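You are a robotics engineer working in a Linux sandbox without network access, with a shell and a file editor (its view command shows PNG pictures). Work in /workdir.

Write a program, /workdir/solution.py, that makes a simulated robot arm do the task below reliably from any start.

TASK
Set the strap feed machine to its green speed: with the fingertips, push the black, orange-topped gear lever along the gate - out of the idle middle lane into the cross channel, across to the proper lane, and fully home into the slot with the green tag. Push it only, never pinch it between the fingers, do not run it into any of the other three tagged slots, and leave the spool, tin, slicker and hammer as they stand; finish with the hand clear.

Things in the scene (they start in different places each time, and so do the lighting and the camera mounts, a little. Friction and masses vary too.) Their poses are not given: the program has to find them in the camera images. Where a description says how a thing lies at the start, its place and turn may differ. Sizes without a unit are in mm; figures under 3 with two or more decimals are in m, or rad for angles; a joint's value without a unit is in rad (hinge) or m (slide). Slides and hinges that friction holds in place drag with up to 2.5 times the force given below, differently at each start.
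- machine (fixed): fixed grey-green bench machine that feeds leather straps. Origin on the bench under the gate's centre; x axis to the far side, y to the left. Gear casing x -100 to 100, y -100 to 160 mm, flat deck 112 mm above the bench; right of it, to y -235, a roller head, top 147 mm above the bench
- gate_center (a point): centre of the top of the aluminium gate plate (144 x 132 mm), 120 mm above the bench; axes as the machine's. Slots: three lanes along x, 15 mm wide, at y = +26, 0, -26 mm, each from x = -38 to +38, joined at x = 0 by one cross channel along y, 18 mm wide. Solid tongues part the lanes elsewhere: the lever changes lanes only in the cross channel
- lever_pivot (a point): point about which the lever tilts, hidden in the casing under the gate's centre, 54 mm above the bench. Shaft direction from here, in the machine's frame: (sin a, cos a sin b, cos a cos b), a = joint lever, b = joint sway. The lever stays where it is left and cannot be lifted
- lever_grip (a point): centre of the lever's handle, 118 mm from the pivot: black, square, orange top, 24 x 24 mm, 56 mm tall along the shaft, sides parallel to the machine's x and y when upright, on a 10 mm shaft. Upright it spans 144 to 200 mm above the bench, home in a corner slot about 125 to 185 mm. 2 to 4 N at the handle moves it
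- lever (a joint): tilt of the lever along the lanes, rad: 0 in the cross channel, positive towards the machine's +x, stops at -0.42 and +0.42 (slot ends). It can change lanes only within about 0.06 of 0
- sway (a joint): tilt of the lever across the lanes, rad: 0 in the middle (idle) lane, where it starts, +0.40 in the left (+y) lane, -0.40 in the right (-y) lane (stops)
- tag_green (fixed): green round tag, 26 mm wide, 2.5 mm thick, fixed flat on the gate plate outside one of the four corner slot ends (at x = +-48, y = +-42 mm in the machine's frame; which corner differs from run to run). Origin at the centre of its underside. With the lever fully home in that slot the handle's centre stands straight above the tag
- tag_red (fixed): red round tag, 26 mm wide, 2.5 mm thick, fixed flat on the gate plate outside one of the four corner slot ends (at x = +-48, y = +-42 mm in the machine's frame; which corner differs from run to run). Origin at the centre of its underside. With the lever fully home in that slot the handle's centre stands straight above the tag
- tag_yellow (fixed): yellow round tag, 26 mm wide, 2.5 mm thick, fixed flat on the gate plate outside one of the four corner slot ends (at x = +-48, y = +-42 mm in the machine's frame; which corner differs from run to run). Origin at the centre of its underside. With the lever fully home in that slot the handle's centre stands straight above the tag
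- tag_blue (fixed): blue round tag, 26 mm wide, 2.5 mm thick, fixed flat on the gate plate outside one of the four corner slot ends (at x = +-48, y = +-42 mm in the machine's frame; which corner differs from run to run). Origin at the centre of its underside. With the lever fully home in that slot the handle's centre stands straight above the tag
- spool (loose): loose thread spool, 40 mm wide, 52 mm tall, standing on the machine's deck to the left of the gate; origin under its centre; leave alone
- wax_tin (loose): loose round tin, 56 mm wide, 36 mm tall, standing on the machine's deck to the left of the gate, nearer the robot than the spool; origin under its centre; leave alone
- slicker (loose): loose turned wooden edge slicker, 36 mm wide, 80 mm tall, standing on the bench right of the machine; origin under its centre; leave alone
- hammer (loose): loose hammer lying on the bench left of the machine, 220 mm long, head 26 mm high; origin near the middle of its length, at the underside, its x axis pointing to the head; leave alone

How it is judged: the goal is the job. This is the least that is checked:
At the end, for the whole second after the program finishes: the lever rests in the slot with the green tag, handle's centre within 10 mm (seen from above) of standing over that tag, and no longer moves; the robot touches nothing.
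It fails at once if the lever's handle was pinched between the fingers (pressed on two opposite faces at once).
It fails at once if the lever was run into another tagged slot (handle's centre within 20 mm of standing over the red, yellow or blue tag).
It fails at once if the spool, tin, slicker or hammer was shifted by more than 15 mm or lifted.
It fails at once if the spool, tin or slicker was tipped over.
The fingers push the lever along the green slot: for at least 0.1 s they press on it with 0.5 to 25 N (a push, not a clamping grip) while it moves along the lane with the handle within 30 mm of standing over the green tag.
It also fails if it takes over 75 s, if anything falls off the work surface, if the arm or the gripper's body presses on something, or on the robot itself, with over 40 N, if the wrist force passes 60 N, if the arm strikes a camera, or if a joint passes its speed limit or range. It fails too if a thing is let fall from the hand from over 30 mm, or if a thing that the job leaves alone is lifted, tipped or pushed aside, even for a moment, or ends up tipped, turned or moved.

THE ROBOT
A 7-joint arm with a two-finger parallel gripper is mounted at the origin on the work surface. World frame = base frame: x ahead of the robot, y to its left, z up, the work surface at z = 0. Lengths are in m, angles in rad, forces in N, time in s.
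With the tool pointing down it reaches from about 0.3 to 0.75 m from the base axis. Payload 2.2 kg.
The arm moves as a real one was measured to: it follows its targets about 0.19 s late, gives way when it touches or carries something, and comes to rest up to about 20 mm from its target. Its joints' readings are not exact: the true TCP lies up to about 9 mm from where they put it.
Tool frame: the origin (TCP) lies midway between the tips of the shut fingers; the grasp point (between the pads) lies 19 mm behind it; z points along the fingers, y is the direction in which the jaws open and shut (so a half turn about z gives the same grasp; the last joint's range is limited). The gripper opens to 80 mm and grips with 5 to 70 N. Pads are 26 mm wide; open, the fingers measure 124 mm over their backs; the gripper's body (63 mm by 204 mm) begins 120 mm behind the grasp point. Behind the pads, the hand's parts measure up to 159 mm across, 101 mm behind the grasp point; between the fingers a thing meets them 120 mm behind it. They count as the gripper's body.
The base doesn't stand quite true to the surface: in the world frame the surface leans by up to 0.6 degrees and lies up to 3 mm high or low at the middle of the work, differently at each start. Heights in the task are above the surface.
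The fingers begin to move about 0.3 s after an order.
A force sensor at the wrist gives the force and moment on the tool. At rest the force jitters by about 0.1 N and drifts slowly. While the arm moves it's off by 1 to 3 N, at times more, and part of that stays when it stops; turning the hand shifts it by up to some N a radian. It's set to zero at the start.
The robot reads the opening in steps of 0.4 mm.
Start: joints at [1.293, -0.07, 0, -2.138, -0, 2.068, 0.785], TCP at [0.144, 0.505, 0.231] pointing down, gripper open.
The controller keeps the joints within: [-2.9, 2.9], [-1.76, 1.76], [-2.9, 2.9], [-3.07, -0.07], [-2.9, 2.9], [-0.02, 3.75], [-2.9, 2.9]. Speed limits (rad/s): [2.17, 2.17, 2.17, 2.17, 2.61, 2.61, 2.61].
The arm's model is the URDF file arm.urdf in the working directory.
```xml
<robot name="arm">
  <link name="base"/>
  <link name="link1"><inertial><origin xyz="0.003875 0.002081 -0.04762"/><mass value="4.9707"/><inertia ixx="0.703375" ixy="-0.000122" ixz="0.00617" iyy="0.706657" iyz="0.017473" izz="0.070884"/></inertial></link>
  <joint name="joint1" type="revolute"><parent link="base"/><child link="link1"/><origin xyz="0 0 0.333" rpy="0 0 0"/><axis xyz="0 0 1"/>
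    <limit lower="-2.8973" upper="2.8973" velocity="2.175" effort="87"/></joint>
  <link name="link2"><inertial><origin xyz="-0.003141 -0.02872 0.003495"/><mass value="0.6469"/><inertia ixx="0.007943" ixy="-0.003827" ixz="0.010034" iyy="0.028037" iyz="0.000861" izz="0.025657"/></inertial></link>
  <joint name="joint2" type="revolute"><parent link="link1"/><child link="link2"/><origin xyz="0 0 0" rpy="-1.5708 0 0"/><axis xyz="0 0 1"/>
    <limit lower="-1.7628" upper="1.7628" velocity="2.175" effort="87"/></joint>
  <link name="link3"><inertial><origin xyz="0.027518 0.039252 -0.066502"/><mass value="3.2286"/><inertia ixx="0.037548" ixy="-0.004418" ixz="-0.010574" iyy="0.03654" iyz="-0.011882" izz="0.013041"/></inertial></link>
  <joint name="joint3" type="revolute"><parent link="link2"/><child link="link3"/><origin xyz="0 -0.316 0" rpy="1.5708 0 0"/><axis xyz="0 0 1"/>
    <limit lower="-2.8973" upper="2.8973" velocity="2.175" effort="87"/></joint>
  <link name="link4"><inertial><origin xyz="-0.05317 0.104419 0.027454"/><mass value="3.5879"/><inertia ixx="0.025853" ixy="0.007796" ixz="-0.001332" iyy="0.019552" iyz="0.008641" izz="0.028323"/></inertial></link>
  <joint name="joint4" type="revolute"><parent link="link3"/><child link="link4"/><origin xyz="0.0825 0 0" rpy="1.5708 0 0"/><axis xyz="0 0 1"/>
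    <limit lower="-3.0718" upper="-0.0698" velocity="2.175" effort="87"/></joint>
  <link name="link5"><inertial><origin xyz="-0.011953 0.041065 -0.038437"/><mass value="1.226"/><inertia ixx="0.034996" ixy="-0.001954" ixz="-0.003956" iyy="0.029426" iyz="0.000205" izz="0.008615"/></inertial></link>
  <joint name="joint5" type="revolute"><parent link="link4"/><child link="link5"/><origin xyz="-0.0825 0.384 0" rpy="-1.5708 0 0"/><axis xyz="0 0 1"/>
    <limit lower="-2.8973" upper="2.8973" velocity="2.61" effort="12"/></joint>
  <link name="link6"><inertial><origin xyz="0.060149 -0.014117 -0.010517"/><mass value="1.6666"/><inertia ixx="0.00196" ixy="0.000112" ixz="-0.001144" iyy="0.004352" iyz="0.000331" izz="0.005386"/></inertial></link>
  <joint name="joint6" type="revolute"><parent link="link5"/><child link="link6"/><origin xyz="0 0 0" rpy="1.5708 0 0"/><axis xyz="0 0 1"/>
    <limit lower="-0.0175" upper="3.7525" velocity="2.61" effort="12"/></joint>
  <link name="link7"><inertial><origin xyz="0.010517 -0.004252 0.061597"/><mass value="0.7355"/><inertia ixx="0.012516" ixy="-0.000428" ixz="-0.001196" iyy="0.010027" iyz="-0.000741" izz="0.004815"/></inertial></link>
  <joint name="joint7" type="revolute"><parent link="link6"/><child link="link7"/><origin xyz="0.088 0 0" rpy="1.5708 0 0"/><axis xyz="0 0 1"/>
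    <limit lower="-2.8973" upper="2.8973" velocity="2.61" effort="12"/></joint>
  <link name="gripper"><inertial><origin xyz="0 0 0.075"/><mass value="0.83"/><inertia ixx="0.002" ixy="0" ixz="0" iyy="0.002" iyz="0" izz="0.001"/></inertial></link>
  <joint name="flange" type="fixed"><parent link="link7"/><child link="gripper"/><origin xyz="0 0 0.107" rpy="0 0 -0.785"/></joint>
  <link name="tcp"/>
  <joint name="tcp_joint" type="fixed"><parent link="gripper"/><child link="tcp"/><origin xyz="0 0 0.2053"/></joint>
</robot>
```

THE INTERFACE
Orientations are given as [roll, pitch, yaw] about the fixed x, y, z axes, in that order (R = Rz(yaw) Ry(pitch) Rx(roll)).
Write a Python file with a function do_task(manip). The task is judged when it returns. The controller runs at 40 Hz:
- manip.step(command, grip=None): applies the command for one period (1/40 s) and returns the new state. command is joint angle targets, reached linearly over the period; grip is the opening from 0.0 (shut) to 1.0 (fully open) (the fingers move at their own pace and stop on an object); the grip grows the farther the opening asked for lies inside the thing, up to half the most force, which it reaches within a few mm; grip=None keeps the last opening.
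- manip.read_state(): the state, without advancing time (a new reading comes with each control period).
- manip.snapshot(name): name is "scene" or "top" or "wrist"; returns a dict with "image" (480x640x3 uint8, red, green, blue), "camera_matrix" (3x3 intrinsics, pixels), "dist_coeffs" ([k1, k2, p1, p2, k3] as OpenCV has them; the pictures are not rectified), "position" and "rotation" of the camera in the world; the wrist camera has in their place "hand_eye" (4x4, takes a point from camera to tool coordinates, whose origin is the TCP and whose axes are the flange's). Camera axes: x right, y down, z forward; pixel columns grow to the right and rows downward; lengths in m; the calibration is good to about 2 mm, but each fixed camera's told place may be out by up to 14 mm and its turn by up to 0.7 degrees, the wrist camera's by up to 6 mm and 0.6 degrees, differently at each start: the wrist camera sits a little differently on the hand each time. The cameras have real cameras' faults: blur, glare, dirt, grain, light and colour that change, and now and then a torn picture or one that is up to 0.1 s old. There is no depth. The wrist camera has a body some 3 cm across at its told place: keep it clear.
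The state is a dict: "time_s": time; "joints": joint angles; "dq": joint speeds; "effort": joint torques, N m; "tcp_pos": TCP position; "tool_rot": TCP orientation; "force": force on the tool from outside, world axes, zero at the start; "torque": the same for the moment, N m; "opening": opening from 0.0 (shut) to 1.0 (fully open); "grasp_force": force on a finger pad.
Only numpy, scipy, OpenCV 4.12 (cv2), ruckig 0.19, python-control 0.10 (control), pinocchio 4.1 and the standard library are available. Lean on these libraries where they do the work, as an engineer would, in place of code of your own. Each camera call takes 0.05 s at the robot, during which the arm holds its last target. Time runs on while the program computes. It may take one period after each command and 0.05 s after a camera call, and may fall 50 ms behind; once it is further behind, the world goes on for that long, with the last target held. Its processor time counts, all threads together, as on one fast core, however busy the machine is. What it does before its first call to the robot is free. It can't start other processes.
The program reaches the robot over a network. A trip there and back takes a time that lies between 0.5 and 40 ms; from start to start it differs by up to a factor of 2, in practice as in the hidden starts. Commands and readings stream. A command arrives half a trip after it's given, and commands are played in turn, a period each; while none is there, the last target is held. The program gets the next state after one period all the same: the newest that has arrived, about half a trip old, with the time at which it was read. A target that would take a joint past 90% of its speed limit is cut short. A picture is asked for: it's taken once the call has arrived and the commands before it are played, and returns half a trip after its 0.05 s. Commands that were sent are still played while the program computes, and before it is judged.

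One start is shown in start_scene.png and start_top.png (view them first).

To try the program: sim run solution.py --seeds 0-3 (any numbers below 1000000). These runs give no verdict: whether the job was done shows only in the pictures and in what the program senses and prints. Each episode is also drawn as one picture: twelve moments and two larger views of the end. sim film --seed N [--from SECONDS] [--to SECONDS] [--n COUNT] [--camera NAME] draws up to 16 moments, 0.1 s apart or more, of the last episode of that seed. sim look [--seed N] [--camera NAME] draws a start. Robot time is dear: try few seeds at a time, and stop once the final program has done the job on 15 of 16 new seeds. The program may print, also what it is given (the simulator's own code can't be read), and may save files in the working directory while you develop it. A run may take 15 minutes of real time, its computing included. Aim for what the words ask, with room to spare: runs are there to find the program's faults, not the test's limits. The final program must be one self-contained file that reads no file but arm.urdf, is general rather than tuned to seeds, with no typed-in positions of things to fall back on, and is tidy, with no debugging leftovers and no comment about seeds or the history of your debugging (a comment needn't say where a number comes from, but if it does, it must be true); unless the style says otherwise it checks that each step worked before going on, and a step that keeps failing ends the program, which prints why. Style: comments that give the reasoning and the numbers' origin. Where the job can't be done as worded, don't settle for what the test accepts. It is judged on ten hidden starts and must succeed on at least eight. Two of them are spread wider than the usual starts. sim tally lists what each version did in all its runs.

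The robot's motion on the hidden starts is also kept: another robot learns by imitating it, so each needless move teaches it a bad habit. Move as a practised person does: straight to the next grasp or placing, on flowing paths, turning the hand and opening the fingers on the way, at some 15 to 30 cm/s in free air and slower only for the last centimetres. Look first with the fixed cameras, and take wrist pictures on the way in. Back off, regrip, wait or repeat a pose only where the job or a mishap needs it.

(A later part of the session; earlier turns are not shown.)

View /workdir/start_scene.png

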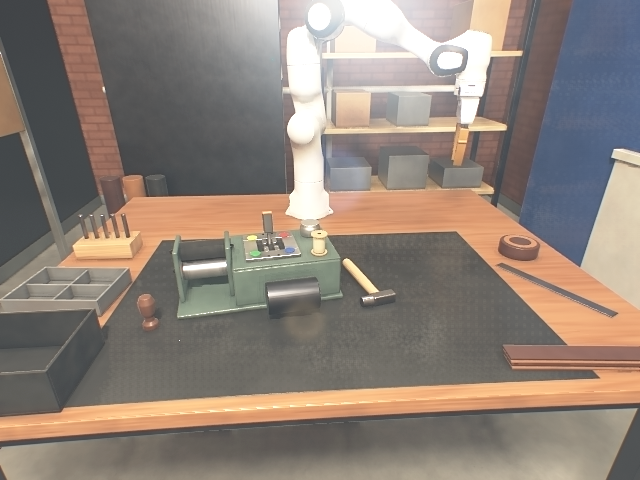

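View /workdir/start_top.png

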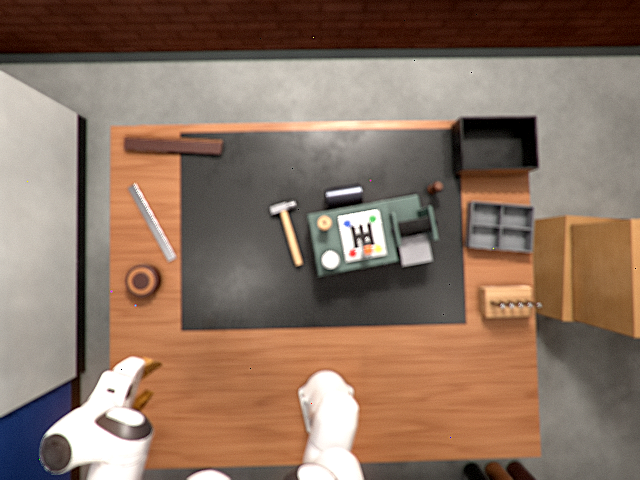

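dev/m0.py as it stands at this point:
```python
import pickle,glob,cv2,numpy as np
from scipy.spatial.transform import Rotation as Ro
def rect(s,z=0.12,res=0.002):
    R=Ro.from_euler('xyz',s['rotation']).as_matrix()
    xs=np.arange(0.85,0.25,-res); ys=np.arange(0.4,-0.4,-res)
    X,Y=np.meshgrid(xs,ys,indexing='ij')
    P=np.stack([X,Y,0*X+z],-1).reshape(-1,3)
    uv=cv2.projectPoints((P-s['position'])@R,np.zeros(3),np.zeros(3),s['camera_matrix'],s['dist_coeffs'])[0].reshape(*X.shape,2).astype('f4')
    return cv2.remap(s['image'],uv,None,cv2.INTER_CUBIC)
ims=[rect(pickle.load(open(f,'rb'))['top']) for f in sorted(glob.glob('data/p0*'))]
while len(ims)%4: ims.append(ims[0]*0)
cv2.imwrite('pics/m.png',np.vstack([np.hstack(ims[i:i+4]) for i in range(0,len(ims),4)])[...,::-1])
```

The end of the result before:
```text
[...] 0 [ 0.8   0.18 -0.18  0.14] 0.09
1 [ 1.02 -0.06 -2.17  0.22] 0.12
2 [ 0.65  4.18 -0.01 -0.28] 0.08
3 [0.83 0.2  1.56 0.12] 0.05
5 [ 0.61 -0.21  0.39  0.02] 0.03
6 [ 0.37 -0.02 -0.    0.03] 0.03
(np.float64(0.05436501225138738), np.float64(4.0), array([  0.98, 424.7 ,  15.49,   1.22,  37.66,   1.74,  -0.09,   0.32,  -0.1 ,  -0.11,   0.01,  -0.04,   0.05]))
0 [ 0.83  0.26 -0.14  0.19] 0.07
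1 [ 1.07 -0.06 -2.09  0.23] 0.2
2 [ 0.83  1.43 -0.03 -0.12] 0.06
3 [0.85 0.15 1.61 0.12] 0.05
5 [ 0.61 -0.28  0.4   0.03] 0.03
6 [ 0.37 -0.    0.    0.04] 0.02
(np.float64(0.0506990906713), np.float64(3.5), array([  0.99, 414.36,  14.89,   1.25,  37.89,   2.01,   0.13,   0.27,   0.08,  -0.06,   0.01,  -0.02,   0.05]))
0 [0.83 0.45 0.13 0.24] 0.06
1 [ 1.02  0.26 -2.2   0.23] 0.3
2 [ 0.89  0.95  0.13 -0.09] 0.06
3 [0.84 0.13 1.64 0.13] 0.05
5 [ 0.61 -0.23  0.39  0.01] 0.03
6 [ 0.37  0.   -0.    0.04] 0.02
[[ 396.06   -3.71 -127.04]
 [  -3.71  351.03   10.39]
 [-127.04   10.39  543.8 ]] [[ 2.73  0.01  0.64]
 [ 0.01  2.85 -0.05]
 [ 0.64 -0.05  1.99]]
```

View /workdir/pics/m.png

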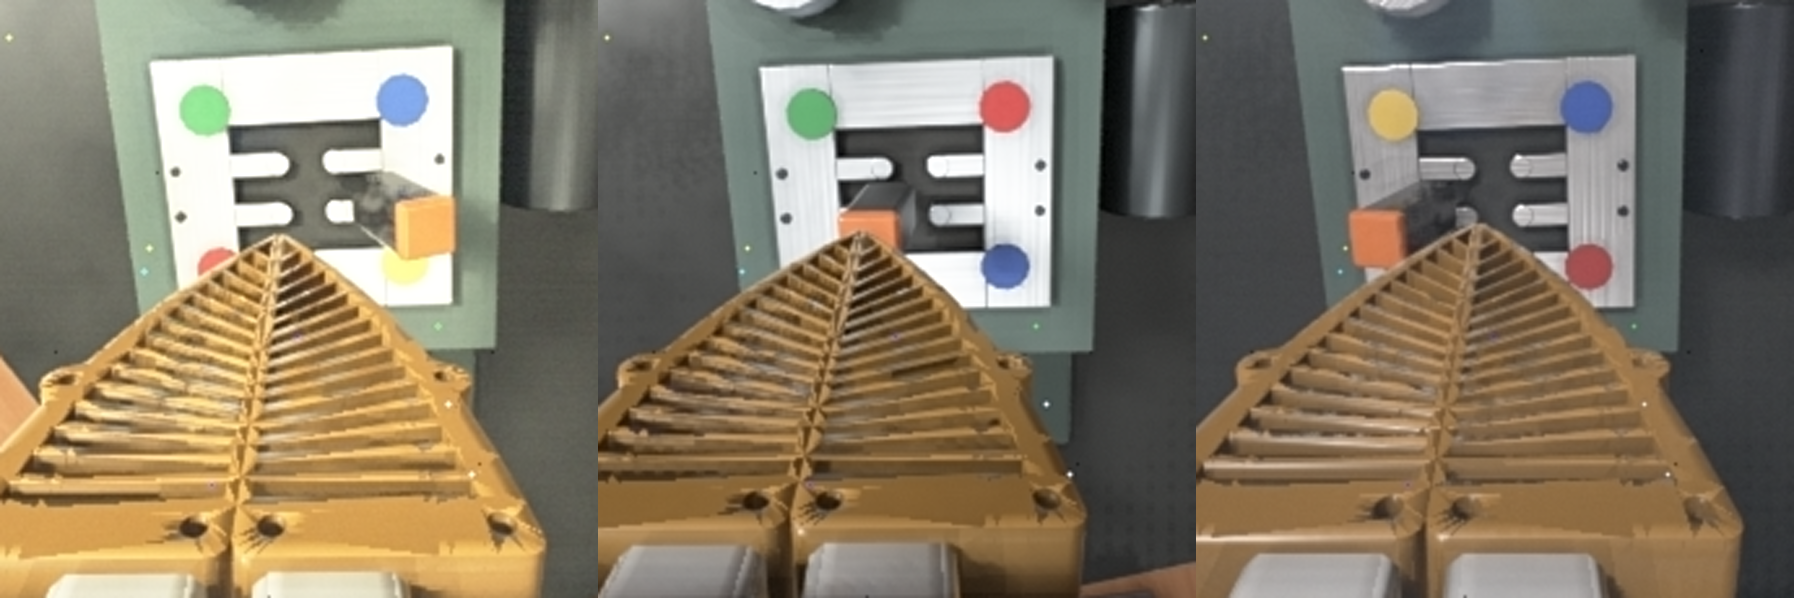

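```bash
cd /workdir; cat > solution.py <<'E'
"""Push the strap feeder's gear lever into the slot with the green tag.

The top camera finds the gate roughly; a wrist picture on the way in fixes the
gate, the lever and the green tag relative to the fingertips.  The shut fingers
then make three pushes, with the hand's turn kept the same throughout: along the
idle lane to the cross channel, across to the stop, and along the lane to the
slot's end.  The first push has no stop, so it is checked in a picture; the other
two end by feel, and a last picture checks the result.

Units are m, rad, N and s.  "Machine frame", a (lever) and b (sway) are as in the
task description.
"""
from collections import deque
from itertools import permutations

import cv2
import numpy as np
import pinocchio as pin
from scipy.optimize import least_squares
from scipy.spatial.transform import Rotation

cv2.setNumThreads(1)

DT = 1 / 40

# The machine, from the task description.
PLATE_Z = 0.120
PLATE_HALF = np.array([0.072, 0.066])
CORNERS = np.array([[1, 1], [1, -1], [-1, 1], [-1, -1]])
TAGS = np.c_[CORNERS * [0.048, 0.042], np.full(4, PLATE_Z + 0.002)]
TAG_RADIUS = 0.013
PIVOT = np.array([0, 0, 0.054])
HANDLE_HALF = 0.012
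HANDLE_BOTTOM, HANDLE_CENTRE, HANDLE_TOP = 0.090, 0.118, 0.146  # from the pivot
LEVER_STOP, SWAY_STOP = 0.42, 0.40

# Tolerances: well inside the 0.06 rad of the cross channel and the 10 mm of "home".
CHANNEL_TOLERANCE = 0.035
HOME_TOLERANCE = 0.006

# The tips ride 22 mm below the handle's top: enough for some 8 mm of height
# error, and near enough to the top that the wedge of the fingers is still thin.
OVERLAP = 0.022
CLEARANCE = 0.012    # beside the handle: about three times the following error
HOVER_Z = 0.255      # 55 mm over the upright handle, with the gate in full view
TRAVEL_SPEED, NEAR_SPEED, PUSH_SPEED, SEAT_SPEED = 0.28, 0.15, 0.06, 0.03
FORCE_LIMIT = 19.0   # the lever drags with up to 10 N; over 25 N is no longer a push
ATTEMPTS = 4


class Failure(Exception):
    """The job cannot go on; the message says why."""


class Mishap(Exception):
    """A step went wrong in a way that a new look from above can mend."""


# ---------------------------------------------------------------- geometry

def finger_thickness(height):
    """Half the shut fingers' size along tool y at a height over the tips (from wrist pictures)."""
    return 0.0015 + 0.37 * height


def finger_width(height):
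    """Half the fingers' size along tool x at a height over the tips (from wrist pictures)."""
    return 0.0085 + 0.04 * height


def on_handle(a, b, points):
    """Machine coordinates of points (N, 3) fixed to the lever; a and b may be arrays."""
    a, b = np.asarray(a)[..., None], np.asarray(b)[..., None]
    x, y, z = np.atleast_2d(points).T
    x, z = x * np.cos(a) + z * np.sin(a), z * np.cos(a) - x * np.sin(a)
    y, z = y * np.cos(b) + z * np.sin(b), z * np.cos(b) - y * np.sin(b)
    return np.stack(np.broadcast_arrays(x, y, z), -1) + PIVOT


def on_shaft(a, b, radius):
    return on_handle(a, b, [0, 0, radius])[..., 0, :]


def tip_against(a, b, axis, direction):
    """Where the TCP is when the fingers touch the handle to push it along +-x or +-y.

    The hand is turned so that the fingers' sloping backs face +-x and their edges
    +-y.  They touch with the tips if the handle leans away, else at its top edge.
    """
    face = np.zeros((2, 3))
    face[:, axis] = -direction * HANDLE_HALF
    face[:, 2] = HANDLE_TOP - OVERLAP, HANDLE_TOP
    face = on_handle(a, b, face)
    tip = face[0].copy()
    size = (finger_thickness, finger_width)[axis](face[:, 2] - tip[2])
    tip[axis] = direction * np.min(direction * face[:, axis] - size)
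    return tip


def level_pose(x, y, yaw):
    return pin.SE3(pin.rpy.rpyToMatrix(0, 0, yaw), np.array([x, y, 0.0]))


def yaw_of(pose):
    return np.arctan2(pose.rotation[1, 0], pose.rotation[0, 0])


def transform(pose, points):
    return np.asarray(points) @ pose.rotation.T + pose.translation


# ---------------------------------------------------------------- vision

class View:
    """A picture with its camera's pose in the world and a mask of what is not hidden."""

    def __init__(self, shot, pose):
        self.image = cv2.medianBlur(shot["image"], 3)  # removes hot pixels and some grain
        self.matrix = np.asarray(shot["camera_matrix"])
        self.distortion = shot["dist_coeffs"]
        self.pose = pose
        self.visible = np.ones(self.image.shape[:2], np.float32)

    def project(self, frame, points):
        """Pixels of points given in a frame (written out, as cv2.projectPoints is slow on grids)."""
        p = transform(self.pose.actInv(frame), points)
        x, y = p[..., 0] / p[..., 2], p[..., 1] / p[..., 2]
        k1, k2, p1, p2, k3 = self.distortion
        r = x * x + y * y
        gain = 1 + r * (k1 + r * (k2 + r * k3))
        u = x * gain + 2 * p1 * x * y + p2 * (r + 2 * x * x)
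        v = y * gain + 2 * p2 * x * y + p1 * (r + 2 * y * y)
        return np.stack([u, v], -1) * np.diag(self.matrix)[:2] + self.matrix[:2, 2]

    def mask_without(self, frame, points):
        """The visibility mask less the outline of a convex body and a 2 pixel border."""
        hull = cv2.convexHull(np.round(self.project(frame, points)).astype(np.int32))
        mask = cv2.fillConvexPoly(self.visible.copy(), hull, 0)
        return cv2.polylines(mask, [hull], True, 0, 4)


def sample(image, pixels):
    """Bilinear samples of an image at pixels of shape (rows, columns, 2)."""
    return cv2.remap(image, pixels.astype(np.float32), None, cv2.INTER_LINEAR)


def grid(xs, ys, z):
    x, y = np.meshgrid(xs, ys, indexing="ij")
    return np.stack([x, y, np.full_like(x, z)], -1)


def whiteness(image):
    """The weakest colour channel: high on the bare plate, low on tags, slots and deck."""
    red, green, blue = cv2.split(image)
    return cv2.min(cv2.min(red, green), blue).astype(np.float32)


def hue_match(rgb, hue, width):
    """Saturation of colours, weighted by how near their hue is to the given one (degrees)."""
    hsv = cv2.cvtColor(rgb.astype(np.float32), cv2.COLOR_RGB2HSV)
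    off = (hsv[..., 0] - hue + 180) % 360 - 180
    lit = hsv[..., 2] / (hsv[..., 2] + 30)  # the hue of near-black pixels is noise
    return hsv[..., 1] * lit * np.exp(-0.5 * (off / width) ** 2)


CELL = 0.004  # about one top-camera pixel on the plate


def gate_template(yaw):
    """How the gate looks from above, in CELL steps, with rough relative brightnesses."""
    cells, fine = 45, 4
    axis = (np.arange(cells * fine) - (cells * fine - 1) / 2) * CELL / fine
    x, y, _ = np.abs(transform(level_pose(0, 0, -yaw), grid(axis, axis, 0))).transpose(2, 0, 1)
    look = np.where((x < PLATE_HALF[0]) & (y < PLATE_HALF[1]), 1.0, 0.35)
    lanes = (x < 0.038) & ((y < 0.0075) | (np.abs(y - 0.026) < 0.0075))
    look[lanes | ((x < 0.009) & (y < 0.0335))] = 0.1
    look[np.hypot(x - TAGS[0, 0], y - TAGS[0, 1]) < TAG_RADIUS] = 0.4
    look = cv2.resize(look.astype(np.float32), (cells, cells), interpolation=cv2.INTER_AREA)
    return cv2.GaussianBlur(look, (0, 0), 0.6)


# The machine's x axis points to the far side, so half a turn covers every case.
YAWS = np.radians(np.arange(-90, 91, 5))
TEMPLATES = [gate_template(yaw) for yaw in YAWS]


def match_gate(view, frame, xs, ys, yaws):
    """Best match of the gate over a patch of a frame's plate plane: (pose, correlation)."""
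    pixels = view.project(frame, grid(xs, ys, PLATE_Z))
    patch = sample(cv2.GaussianBlur(whiteness(view.image), (0, 0), 0.7), pixels)
    hidden = sample(view.visible, pixels) < 0.5
    patch[hidden] = patch[~hidden].mean()
    scores = np.array([cv2.matchTemplate(patch, TEMPLATES[k], cv2.TM_CCOEFF_NORMED) for k in yaws])
    k, i, j = np.unravel_index(scores.argmax(), scores.shape)
    yaw = YAWS[yaws[k]]
    if 0 < k < len(yaws) - 1:  # parabola through the neighbouring turns
        low, mid, high = scores[k - 1:k + 2].max((1, 2))
        yaw += (YAWS[1] - YAWS[0]) * 0.5 * (low - high) / (low - 2 * mid + high)
    half = len(TEMPLATES[0]) // 2
    return frame * level_pose(xs[i + half], ys[j + half], yaw), scores.max()


def gate_edges():
    """Points on the rims of the plate and the tags, with normals from bright to dark."""
    points, normals = [], []
    for axis in (0, 1):
        for side in (-1, 1):
            normal = side * np.eye(3)[axis]
            for along in np.linspace(-0.06, 0.06, 25):
                points.append(normal * PLATE_HALF[axis] + along * np.eye(3)[1 - axis] + [0, 0, PLATE_Z])
                normals.append(normal)
    for corner, tag in zip(CORNERS, TAGS):
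        for angle in np.linspace(0, 2 * np.pi, 24, endpoint=False):
            out = np.array([np.cos(angle), np.sin(angle), 0])
            if out[:2] @ corner > -1.0:  # the rest of the rim borders on the dark slot
                points.append(tag + TAG_RADIUS * out)
                normals.append(-out)
    return np.array(points), np.array(normals)


EDGE_POINTS, EDGE_NORMALS = gate_edges()


def fit_gate(view, gate, visible):
    """Refine the gate's pose on its edges: (pose, number of edge points that agree)."""
    white = cv2.GaussianBlur(whiteness(view.image), (0, 0), 0.8)
    centre = pin.SE3(np.eye(3), np.array([0, 0, PLATE_Z]))
    start = gate * centre

    def pose(x):
        return start * pin.SE3(pin.exp3(x[3:6]), x[:3]) * centre.inverse()

    x = np.zeros(7)  # shift, turn, and the pixels by which glare swells the bright parts
    for reach in (8, 4, 2.5):
        at = view.project(pose(x), EDGE_POINTS)
        normal = view.project(pose(x), EDGE_POINTS + 0.001 * EDGE_NORMALS) - at
        normal /= np.linalg.norm(normal, axis=1, keepdims=True)
        steps = np.arange(-reach, reach + 0.01, 0.25)
        line = at[:, None] + steps[:, None] * normal[:, None]
        drop = sample(white, line - normal[:, None]) - sample(white, line + normal[:, None])
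        peak, best = drop.max(1), drop.argmax(1)
        use = (sample(visible, line).min(1) > 0.5) & (peak > max(0.25 * np.percentile(peak, 80), 4))
        use &= (best > 0) & (best < len(steps) - 1)
        if use.sum() < 30:
            return gate, 0
        weight = np.maximum(drop[use] - 0.7 * peak[use, None], 0)
        found = at[use] + (weight @ steps / weight.sum(1))[:, None] * normal[use]

        def residuals(x):
            off = np.sum((view.project(pose(x), EDGE_POINTS[use]) - found) * normal[use], 1) + x[6]
            # Bench and camera each lean by at most 0.6 degrees.  The prior is spread over
            # many small terms so that the robust loss leaves it quadratic.
            return np.r_[off, np.tile(x[3:5] / 0.05, 25)]

        fit = least_squares(residuals, x, loss="soft_l1", f_scale=0.4, max_nfev=6,
                            x_scale=[0.001] * 3 + [0.01] * 3 + [1])
        x = fit.x
    return pose(x), int(np.sum(np.abs(fit.fun[:use.sum()]) < 1.0))


def finger_outline(heights):
    """Tool coordinates of the two edges of the shut fingers that the wrist camera sees."""
    h = np.r_[heights, heights]
    side = np.repeat([-1, 1], len(heights))
    return np.c_[finger_width(h), side * finger_thickness(h), -h]


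FINGER_HUE, HANDLE_HUE = 37, 22
TAG_HUES = (135, 0, 50, 225)  # green first, then red, yellow and blue


def fit_hand_eye(shot):
    """The wrist camera's mount, shifted so that the shut fingers project where they are seen.

    The told mount is out by up to 6 mm, which is most of the cross channel's play.
    """
    told = pin.SE3(np.asarray(shot["hand_eye"]))
    view = View(shot, told)
    tool = pin.SE3.Identity()
    edge = finger_outline(np.linspace(0.002, 0.065, 30))
    axis = np.arange(-0.009, 0.0091, 0.0005)
    shifts = grid(axis, axis, 0).reshape(-1, 3)
    pixels = view.project(tool, edge - shifts[:, None])
    # The wedge's sides run down at about 40 degrees, so this is 1.5 pixels across them.
    inward = np.c_[-np.sign(edge[:, 1]), np.full(len(edge), 1.2)]
    inside, outside = (hue_match(sample(view.image, pixels + s * inward), FINGER_HUE, 12) for s in (1, -1))
    contrast = (inside - outside).mean(1)
    if contrast.max() < 0.05:
        return None
    return pin.SE3(told.rotation, told.translation + shifts[contrast.argmax()])


def square(halves, count):
    """Points round squares of the given half sizes on the handle's top."""
    t, one = np.linspace(-1, 1, count, endpoint=False), np.ones(count)
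    ring = np.r_[np.c_[t, one], np.c_[one, -t], np.c_[-t, -one], np.c_[-one, t]]
    points = np.vstack([half * ring for half in halves])
    return np.c_[points, np.full(len(points), HANDLE_TOP - 0.001)]


def best_tilt(view, gate, a_values, b_values, inner, outer):
    """The tilt at which paired points inside and outside the top differ most in orange."""
    a, b = (v.ravel() for v in np.meshgrid(a_values, b_values))
    seen, orange = 1, []
    for points in (inner, outer):
        pixels = view.project(gate, on_handle(a, b, points))
        seen = seen * sample(view.visible, pixels)
        orange.append(hue_match(sample(view.image, pixels), HANDLE_HUE, 10))
    # A top that is mostly hidden must not win on a few lucky points.
    contrast = ((orange[0] - orange[1]) * seen).sum(1) / np.maximum(seen.sum(1), 0.35 * len(inner))
    k = contrast.argmax()
    return a[k], b[k], contrast[k]


def find_lever(view, gate, sways):
    """Rough tilt of the lever over the whole travel of a: (a, b, contrast)."""
    return best_tilt(view, gate, np.arange(-0.45, 0.46, 0.03), sways,
                     square((0.004, 0.009), 4), square((0.016, 0.016), 4))


def refine_lever(view, gate, a, b):
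    near = np.arange(-0.05, 0.051, 0.005)
    return best_tilt(view, gate, a + near, b + near,
                     square((HANDLE_HALF - 0.0012,), 10), square((HANDLE_HALF + 0.0012,), 10))


def mask_without_handle(view, gate, a, b):
    box = [[x, y, z] for x, y in CORNERS * (HANDLE_HALF + 0.002) for z in (HANDLE_BOTTOM, HANDLE_TOP)]
    return view.mask_without(gate, on_handle(a, b, box))


def tag_evidence(view, gate, visible):
    """How well each corner (rows) shows each tag colour (columns); hidden parts count nothing."""
    axis = np.linspace(-0.006, 0.006, 5)
    pixels = view.project(gate, TAGS[:, None] + grid(axis, axis, 0).reshape(-1, 3))
    colours, seen = sample(view.image, pixels), sample(visible, pixels)
    return np.stack([(hue_match(colours, hue, 22) * seen).mean(1) for hue in TAG_HUES], 1)


class Eyes:
    """What the cameras have shown so far: the gate's pose, the lever's tilt, the tags."""

    def __init__(self, manip):
        self.manip = manip
        self.gate = None
        self.a = self.b = 0.0
        self.hand_eye = None
        self.tags = np.zeros((4, 4))

    def survey(self):
        """Find the gate from above, to some 25 mm, and guess where the lever stands."""
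        for _ in range(ATTEMPTS):
            shot = self.manip.snapshot("top")
            view = View(shot, pin.SE3(pin.rpy.rpyToMatrix(*shot["rotation"]), np.asarray(shot["position"])))
            # The patch covers all of the bench that the arm reaches.
            gate, score = match_gate(view, pin.SE3.Identity(), np.arange(0.22, 0.9, CELL),
                                     np.arange(-0.56, 0.56, CELL), range(len(YAWS)))
            if score > 0.5:  # the gate scores about 0.8, other things about 0.4
                self.gate = gate
                self.a, self.b, _ = find_lever(view, gate, [0.0])
                self.tags += 0.5 * tag_evidence(view, gate, mask_without_handle(view, gate, self.a, self.b))
                return
        raise Failure("the top camera does not show the gate")

    def read_wrist(self, shot, tool):
        """Update everything from a wrist picture; False if it does not fit the model."""
        first = self.hand_eye is None
        hand_eye = fit_hand_eye(shot) if first else self.hand_eye
        if hand_eye is None:
            return False
        view = View(shot, tool * hand_eye)
        view.visible = view.mask_without(tool, finger_outline(np.array([0, 0.12])))
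        gate = self.gate
        if first:
            axis = np.arange(-0.14, 0.141, CELL)
            gate, _ = match_gate(view, gate, axis, axis, len(YAWS) // 2 + np.arange(-1, 2))
        a, b, _ = find_lever(view, gate, np.arange(-0.45, 0.46, 0.03))
        gate, agreeing = fit_gate(view, gate, mask_without_handle(view, gate, a, b))
        a, b, contrast = refine_lever(view, gate, a, b)
        self.dbg = (view, gate, a, b, agreeing, contrast, hand_eye) #DBG
        if agreeing < 55 or contrast < 0.06:
            return False
        self.gate, self.a, self.b, self.hand_eye = gate, a, b, hand_eye
        self.tags += tag_evidence(view, gate, mask_without_handle(view, gate, a, b))
        return True

    def look(self, arm):
        """Take a wrist picture, and more if it is torn or unclear."""
        for _ in range(ATTEMPTS):
            before = self.manip.read_state()["joints"]
            shot = self.manip.snapshot("wrist")
            after = self.manip.read_state()["joints"]
            if self.read_wrist(shot, arm.pose(np.mean([before, after], 0))):
                return
            arm.hold(0.1)
        raise Mishap("the wrist camera does not show the gate and the lever clearly")

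    def green_corner(self):
        """Signs of the green tag's x and y.  Each colour occurs once, which also places a hidden tag."""
        best = np.zeros(4)
        for corners in permutations(range(4)):
            best[corners[0]] = max(best[corners[0]], self.tags[corners, range(4)].sum())
        second, first = np.sort(best)[-2:]
        if first - second < 0.1:
            raise Mishap("cannot tell which tag is the green one")
        return CORNERS[best.argmax()]


# ---------------------------------------------------------------- motion

def smooth_path(start, legs, blend):
    """One point a period along (point, speed) legs, rest to rest, corners rounded over `blend` s."""
    points = np.array([start] + [point for point, _ in legs])
    speeds = np.array([speed for _, speed in legs])
    times = np.r_[0, np.cumsum(np.linalg.norm(np.diff(points, axis=0), axis=1) / speeds + 1e-6)]
    window = np.hanning(int(blend / DT) + 2)[1:-1]
    pad = (len(window) - 1) * DT
    t = np.arange(-pad, times[-1] + pad + DT, DT)
    return np.stack([np.convolve(np.interp(t, times, c), window / window.sum(), "valid") for c in points.T], 1)


class Arm:
    """Makes the soft, sticky arm follow a TCP path to a few mm.

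    Logged torques show that the arm acts as a spring and damper towards its target,
    partly in the joints and partly at the flange (2.8 mm/N at the tips), with dry
    friction in the joints.  The target is therefore led by the stretch that the
    motion and the load need, and a PI loop on the joints removes the rest.  The
    figures below were fitted to those logs; joint 5 did not move in them.
    """

    JOINT_STIFFNESS = np.diag([40.0, 30, 50, 25, 35, 25, 10])
    JOINT_DAMPING = np.diag([4.9, 7.3, 6.1, 6.1, 3.7, 2.4, 1.2])
    FLANGE_STIFFNESS = np.diag([415.0] * 3 + [15.0] * 3)
    FLANGE_DAMPING = np.diag([37.5] * 3 + [1.9] * 3)
    FRICTION = np.array([0.82, 1.03, 0.8, 0.84, 0.0, 0.61, 0.37])
    EXTRA_WEIGHT = 3.7   # N at the hand that the controller does not carry
    DEAD_TIME = 4        # periods from a command to its first effect in the readings
    KP, KI = 0.6, 2.5
    LOAD_SHARE = 0.75    # of the measured push force that is fed forward; under 1 to stay stable

    def __init__(self, manip):
        self.manip = manip
        self.model = pin.buildModelFromUrdf("arm.urdf")
        self.data = self.model.createData()
        self.tcp, self.flange = (self.model.getFrameId(name) for name in ("tcp", "gripper"))
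        self.state = manip.read_state()
        self.q = np.array(self.state["joints"])
        self.dq = np.zeros(7)
        self.history = deque([self.q] * self.DEAD_TIME, self.DEAD_TIME)
        self.integral = np.zeros(7)
        self.load = np.zeros(3)
        self.force_zero = np.zeros(3)
        self.point = np.array(self.state["tcp_pos"])
        self.yaw = self.state["tool_rot"][2]

    @property
    def position(self):
        return np.asarray(self.state["tcp_pos"])

    @property
    def force(self):
        return self.state["force"] - self.force_zero

    def pose(self, q):
        pin.framesForwardKinematics(self.model, self.data, q)
        return self.data.oMf[self.tcp].copy()

    def jacobian(self, q, frame):
        return pin.computeFrameJacobian(self.model, self.data, q, frame, pin.LOCAL_WORLD_ALIGNED)

    def solve(self, point, yaw):
        """Joints for a TCP point, hand down, with joint 3 left alone so that the elbow stays up."""
        # Near the end of the reach the hand leans, keeping the wrist (0.31 m up the hand) in.
        radius = np.hypot(*point[:2])
        lean = max(radius - 0.71, 0) / 0.31 * np.array([point[1], -point[0], 0]) / radius
        rotation = pin.exp3(lean) @ pin.rpy.rpyToMatrix(np.pi, 0, yaw)
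        q = self.q.copy()
        for _ in range(3):
            pose = self.pose(q)
            error = np.r_[point - pose.translation, pin.log3(rotation @ pose.rotation.T)]
            jac = self.jacobian(q, self.tcp)
            jac[:, 2] = 0
            q += jac.T @ np.linalg.solve(jac @ jac.T + 1e-5 * np.eye(6), error)
        return q

    def step(self, point, yaw=None, pushing=False):
        """Follow the reference for one period, with the fingers shut."""
        self.point, self.yaw = point, self.yaw if yaw is None else yaw
        q = self.solve(self.point, self.yaw)
        dq = (q - self.q) / DT
        ddq = np.clip((dq - self.dq) / DT, -4, 4)
        error = self.history[0] - self.state["joints"]
        self.integral = np.clip(self.integral + self.KI * DT * error, -0.12, 0.12)
        self.load += 0.35 * (pushing * self.LOAD_SHARE * self.force - self.load)

        flange = self.jacobian(q, self.flange)
        torque = (self.JOINT_DAMPING + flange.T @ self.FLANGE_DAMPING @ flange) @ dq
        torque += pin.crba(self.model, self.data, q) @ ddq
        torque += self.FRICTION * np.tanh((dq + 2 * error) / 0.025)
        torque += flange[2] * self.EXTRA_WEIGHT - self.jacobian(q, self.tcp)[:3].T @ self.load
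        stretch = np.linalg.solve(self.JOINT_STIFFNESS + flange.T @ self.FLANGE_STIFFNESS @ flange, torque)
        command = q + stretch + self.KP * error + self.integral
        command = np.clip(command, self.model.lowerPositionLimit + 0.03, self.model.upperPositionLimit - 0.03)

        self.q, self.dq = q, dq
        self.history.append(q)
        self.state = self.manip.step(command, 0.0)

    def hold(self, seconds):
        for _ in range(round(seconds / DT)):
            self.step(self.point)

    def let_up(self):
        """End a push: take the reference back to where the arm is, and drop the stored press."""
        self.point = self.position
        self.q = self.solve(self.point, self.yaw)
        self.dq = np.zeros(7)
        self.history.extend([self.q] * self.DEAD_TIME)
        self.integral = np.zeros(7)

    def move(self, legs, yaw=None, blend=0.4):
        """A free-air move, turning the hand on the way."""
        path = smooth_path(self.point, legs, blend)
        share = (1 - np.cos(np.linspace(0, np.pi, len(path)))) / 2
        for point, turn in zip(path, self.yaw + share * (0 if yaw is None else yaw - self.yaw)):
            self.step(point, turn)
            if np.linalg.norm(self.force) > FORCE_LIMIT + 6:
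                self.let_up()
                raise Failure("the hand met something in what should be free air")


# ---------------------------------------------------------------- the job

class Shifter:
    """The three pushes, planned in the machine's frame."""

    def __init__(self, arm, eyes):
        self.arm, self.eyes = arm, eyes
        self.beside = None  # (axis, direction) of the last push while the fingers are still down

    def local(self, point):
        return transform(self.eyes.gate.inverse(), point)

    def world(self, legs):
        return [(transform(self.eyes.gate, point), speed) for point, speed in legs]

    def standoff(self, axis, direction):
        """The point from which a push starts."""
        tip = tip_against(self.eyes.a, self.eyes.b, axis, direction)
        tip[axis] -= direction * CLEARANCE
        return tip

    def fly_in(self):
        """One arch from the start to above the likely first standoff, arriving on the way down."""
        start = self.arm.point
        hover = self.standoff(0, -1 if self.eyes.a > 0 else 1)
        hover[2] = HOVER_Z
        hover = transform(self.eyes.gate, hover)
        t = np.linspace(0, 1, 30)[1:, None]
        crest = hover + [0, 0, 0.07]
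        arch = (1 - t) ** 2 * start + 2 * t * (1 - t) * crest + t ** 2 * hover
        # With tool x along the machine's y the camera sees past the fingers along the lanes.
        self.arm.move([(point, TRAVEL_SPEED) for point in arch], yaw_of(self.eyes.gate) + np.pi / 2, blend=0.7)
        self.arm.force_zero = self.arm.state["force"]

    def way_to(self, axis, direction):
        """Legs from where the fingers are to the standoff for a push."""
        here, goal = self.local(self.arm.point), self.standoff(axis, direction)
        if self.beside == (axis, direction):
            return []
        if self.beside is None:
            return [(np.r_[goal[:2], max(here[2] - 0.02, HOVER_Z - 0.025)], NEAR_SPEED), (goal, NEAR_SPEED)]
        last_axis, last_direction = self.beside
        back = self.standoff(last_axis, last_direction)
        if last_axis != axis:  # round one corner of the handle
            corner = goal.copy()
            corner[last_axis] = back[last_axis]
            return [(back, NEAR_SPEED), (corner, NEAR_SPEED), (goal, NEAR_SPEED)]
        over = HOVER_Z - 0.025  # to the opposite face: over the top
        return [(point, NEAR_SPEED) for point in (back, np.r_[back[:2], over], np.r_[goal[:2], over], goal)]

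    def stroke(self, axis, direction, end):
        """Tip positions that carry the lever from where it is until joint `axis` is at `end`."""
        tilts = np.tile([self.eyes.a, self.eyes.b], (8, 1))
        tilts[:, axis] = np.linspace(tilts[0, axis], end, 8)
        return [tip_against(a, b, axis, direction) for a, b in tilts]

    def follow(self, axis, direction, stroke, beyond=()):
        """Go to the handle and push; yields the TCP's progress and the force along the push.

        The reference stays at the path's end for up to a second while the arm catches up.
        """
        arm = self.arm
        way = self.way_to(axis, direction)
        legs = way + [(point, PUSH_SPEED) for point in stroke[0 if way else 1:]] + list(beyond)
        path = smooth_path(arm.point, self.world(legs), blend=0.4)
        approach = len(smooth_path(arm.point, self.world(way), blend=DT)) + round(0.2 / DT) if way else 0
        heading = direction * self.eyes.gate.rotation[:, axis]
        self.beside = (axis, direction)
        try:
            for k in range(len(path) + round(1 / DT)):
                arm.step(path[min(k, len(path) - 1)], pushing=k >= approach)
                if np.linalg.norm(arm.force) > FORCE_LIMIT:
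                    raise Mishap("the lever is blocked")
                if k >= approach:
                    yield direction * (self.local(arm.position) - stroke[-1])[axis], -arm.force @ heading
        finally:
            arm.let_up()

    def centre(self):
        """Push the lever into the cross channel, which has no stop to feel for."""
        for _ in range(ATTEMPTS):
            if abs(self.eyes.a) < CHANNEL_TOLERANCE:
                return
            direction = -1 if self.eyes.a > 0 else 1
            pushing = self.follow(0, direction, self.stroke(0, direction, 0.0))
            for progress, _ in pushing:
                if progress > -0.0015:  # the arm coasts the rest
                    break
            pushing.close()
            self.eyes.look(self.arm)
        if abs(self.eyes.a) >= CHANNEL_TOLERANCE:
            raise Mishap("the lever does not come to the cross channel")

    def push_to_stop(self, axis, direction):
        """Push until the lever stalls under a rising force, and check that this is at its stop."""
        end = direction * (LEVER_STOP, SWAY_STOP)[axis]
        stroke = self.stroke(axis, direction, end)
        past = stroke[-1] + direction * 0.014 * np.eye(3)[axis]
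        trail, forces, drag = deque(maxlen=5), deque(maxlen=3), []
        seated = False
        pushing = self.follow(axis, direction, stroke, [(past, SEAT_SPEED)])
        for progress, force in pushing:
            trail.append(progress)
            forces.append(force)
            if -0.025 < progress < -0.008:
                drag.append(force)
            stalled = len(trail) == trail.maxlen and trail[-1] - trail[0] < 0.001
            if progress > -0.008 and stalled and np.mean(forces) > (np.median(drag) if drag else 9) + 3:
                seated = True
                break
        pushing.close()
        if not seated:
            raise Mishap("the lever's stop was not felt")
        if axis == 0:
            self.eyes.a = end
        else:
            self.eyes.b = end

    def rise(self):
        """Back off the handle and lift the fingers to where the camera sees the whole gate."""
        if self.beside is None:
            return
        axis, direction = self.beside
        back = self.local(self.arm.point) - direction * CLEARANCE * np.eye(3)[axis]
        top = np.r_[back[:2], HOVER_Z]
        self.beside = None
        self.arm.move(self.world([(back, NEAR_SPEED), (top, 0.2)]))

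    def is_home(self):
        centre = on_shaft(self.eyes.a, self.eyes.b, HANDLE_CENTRE)
        return np.linalg.norm(centre[:2] - self.eyes.green_corner() * TAGS[0, :2]) < HOME_TOLERANCE

    def shift(self):
        """Make whichever of the three pushes the lever still needs."""
        along, across = self.eyes.green_corner()
        if across * self.eyes.b < SWAY_STOP - 0.07:
            self.centre()
            along, across = self.eyes.green_corner()
            self.push_to_stop(1, across)
        self.push_to_stop(0, along)


def set_green_speed(manip):
    eyes = Eyes(manip)
    eyes.survey()
    arm = Arm(manip)
    shifter = Shifter(arm, eyes)
    shifter.fly_in()
    trouble = None
    for attempt in range(ATTEMPTS + 1):
        try:
            eyes.look(arm)
            if shifter.is_home():
                return
            trouble = "the lever is not home"
            if attempt < ATTEMPTS:
                shifter.shift()
        except Mishap as mishap:
            trouble = str(mishap)
            print(f"Looking again: {trouble}.")
        shifter.rise()
    raise Failure(trouble)


def do_task(manip):
    try:
        set_green_speed(manip)
        print("The lever is home in the green slot.")
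    except Failure as failure:
        print(f"Stopped: {failure}.")
E
cat > dev/vis.py <<'E'
import sys; sys.path.insert(0,'.')
from solution import *
def overlay(dbg,tool):
    view,gate,a,b,n,c,he=dbg; Z=3
    im=cv2.resize(view.image,None,fx=Z,fy=Z,interpolation=cv2.INTER_CUBIC)
    def dots(px,col):
        for u,v in px: cv2.circle(im,(int((u+.5)*Z),int((v+.5)*Z)),1,col,-1)
    dots(view.project(gate,EDGE_POINTS),(255,0,255))
    dots(view.project(gate,on_handle(a,b,square((.012,),6))),(0,255,255))
    dots(view.project(tool,finger_outline(np.linspace(0,.08,17))),(0,0,255))
    u,v=view.project(gate,np.array([0,0,.14])).astype(int)
    im=im[(v-90)*Z:(v+90)*Z,(u-100)*Z:(u+100)*Z].copy()
    cv2.putText(im,'a%.3f b%.3f n%d c%.2f'%(a,b,n,c),(5,20),0,.7,(255,0,0),2)
    return im
def sheet(ims,n,f,s=1):
    ims=[cv2.resize(i,None,fx=s,fy=s,interpolation=cv2.INTER_AREA) for i in ims]
    while len(ims)%n: ims.append(ims[0]*0)
    cv2.imwrite(f,np.vstack([np.hstack(ims[i:i+n]) for i in range(0,len(ims),n)])[...,::-1])
class Fake:
    def __init__(s,shot): s.shot=shot
    def snapshot(s,n): return s.shot
def toolpose(s): return pin.SE3(pin.rpy.rpyToMatrix(*s['tool_rot']),s['tcp_pos'])
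if __name__=='__main__':
    import pickle,glob,time
    np.set_printoptions(precision=3,suppress=True,linewidth=200)
    for f in sorted(glob.glob('data/p0*')):
      for k in ('top','top2'):
        e=Eyes(Fake(pickle.load(open(f,'rb'))[k])); t=time.process_time()
        try: e.survey(); print(e.gate.translation,round(yaw_of(e.gate),3),round(e.a,2),e.tags[:,0],round(time.process_time()-t,3))
        except Failure as x: print(x)
    ims=[]
    for f in sorted(glob.glob('data/p1*')):
        d=pickle.load(open(f,'rb'))
        for s,shot,s2 in d['pics'][1:]:
            e=Eyes(Fake(d['top'])); e.survey(); t=time.process_time()
            ok=e.read_wrist(shot,toolpose(s2)); t=time.process_time()-t
            v,g,a,b,n,c,he=e.dbg
            print(ok,transform(g,[0,0,.12])*1e3,pin.rpy.matrixToRpy(g.rotation),np.array([a,b,n,c]),(he.translation-shot['hand_eye'][:3,3])*1e3,e.green_corner(),round(t,3))
            ims.append(overlay(e.dbg,toolpose(s2)))
    sheet(ims,4,'pics/m.png',.8)
E
python3 dev/vis.py
```

View /workdir/pics/m.png

```text
[0.62  0.168 0.   ] 0.171 0.09 [0.183 0.001 0.    0.001] 0.278
[0.62  0.168 0.   ] 0.171 0.09 [0.174 0.001 0.    0.002] 0.101
[ 0.564 -0.044  0.   ] 0.41 0.12 [0.  0.  0.2 0. ] 0.106
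[ 0.564 -0.044  0.   ] 0.409 0.12 [0.  0.  0.2 0. ] 0.096
[ 0.524 -0.036  0.   ] -0.5 0.33 [0.    0.001 0.11  0.   ] 0.099
[ 0.524 -0.036  0.   ] -0.5 0.33 [0.    0.001 0.111 0.   ] 0.105
[0.568 0.024 0.   ] -0.194 0.27 [0.    0.171 0.    0.   ] 0.09
[0.568 0.024 0.   ] -0.195 0.3 [0.    0.171 0.    0.   ] 0.106
[ 0.636 -0.06   0.   ] -0.488 -0.0 [0.    0.118 0.001 0.   ] 0.066
[ 0.636 -0.06   0.   ] -0.488 -0.0 [0.    0.121 0.001 0.   ] 0.054
[0.636 0.052 0.   ] -0.291 0.33 [0.    0.184 0.    0.   ] 0.058
[0.636 0.052 0.   ] -0.292 0.33 [0.    0.175 0.    0.   ] 0.057
[0.648 0.028 0.   ] -0.433 -0.21 [0.    0.    0.001 0.141] 0.059
[0.648 0.028 0.   ] -0.433 -0.21 [0.    0.    0.001 0.141] 0.053
[0.56 0.1  0.  ] 0.087 0.18 [0.177 0.    0.    0.001] 0.056
[0.56 0.1  0.  ] 0.087 0.18 [0.18  0.    0.    0.001] 0.054
[0.592 0.248 0.   ] 0.065 0.27 [0.    0.    0.221 0.001] 0.055
[0.592 0.248 0.   ] 0.064 0.27 [0.    0.    0.213 0.001] 0.057
[0.608 0.052 0.   ] -0.416 0.24 [0.    0.    0.018 0.006] 0.074
[0.608 0.052 0.   ] -0.411 0.21 [0.    0.    0.001 0.003] 0.054
[0.608 0.02  0.   ] -0.006 -0.15 [0.002 0.    0.    0.06 ] 0.057
[0.608 0.02  0.   ] -0.003 -0.15 [0.003 0.    0.    0.081] 0.055
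[ 0.56  -0.092  0.   ] -0.251 -0.06 [0.    0.    0.175 0.   ] 0.058
[ 0.56  -0.092  0.   ] -0.251 -0.06 [0.    0.    0.183 0.   ] 0.055
True [523.055 -45.88  127.366] [ 0.002 -0.    -0.462] [  0.355   0.005 118.      0.12 ] [-2.  -2.5  0. ] [-1  1] 0.131
True [521.446 -47.174 126.854] [ 0.003  0.    -0.462] [  0.35    0.005 126.      0.164] [-2. -3.  0.] [-1  1] 0.09
True [523.681 -46.203 127.628] [ 0.001  0.    -0.464] [ 0.35   0.01  88.     0.303] [-2.5 -3.   0. ] [-1  1] 0.091
True [522.25  -45.751 127.334] [ 0.002  0.001 -0.462] [  0.355   0.005 141.      0.161] [-2.  -2.5  0. ] [-1  1] 0.098
True [ 570.082 -107.562  121.799] [-0.     0.002 -0.221] [ -0.095   0.015 130.      0.264] [-3.5  2.5  0. ] [-1  1] 0.087
True [ 569.172 -108.478  121.104] [ 0.003  0.002 -0.223] [ -0.09    0.01  110.      0.272] [-3.  2.  0.] [-1  1] 0.076
False [ 571.856 -107.392  122.073] [ 0.001  0.    -0.223] [ 0.265  0.46  79.     0.01 ] [-3.5  2.5  0. ] [-1  1] 0.079
True [ 569.702 -107.861  121.584] [ 0.001  0.003 -0.22 ] [ -0.095   0.005 149.      0.288] [-3.5  3.   0. ] [-1  1] 0.086
True [606.152   4.402 124.788] [-0.002 -0.003  0.019] [ -0.31   -0.    100.      0.219] [-5.5 -3.   0. ] [-1 -1] 0.083
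True [606.047   3.058 123.447] [-0.004 -0.002  0.021] [-0.32  -0.    82.     0.193] [-5.5 -3.   0. ] [-1 -1] 0.076
False [607.593   4.017 123.041] [-0.001 -0.002  0.018] [-0.235  0.435 63.     0.019] [-6. -3.  0.] [-1 -1] 0.073
True [605.959   3.721 124.366] [-0.002 -0.004  0.021] [ -0.31    0.005 121.      0.222] [-5.5 -2.5  0. ] [-1 -1] 0.085
```

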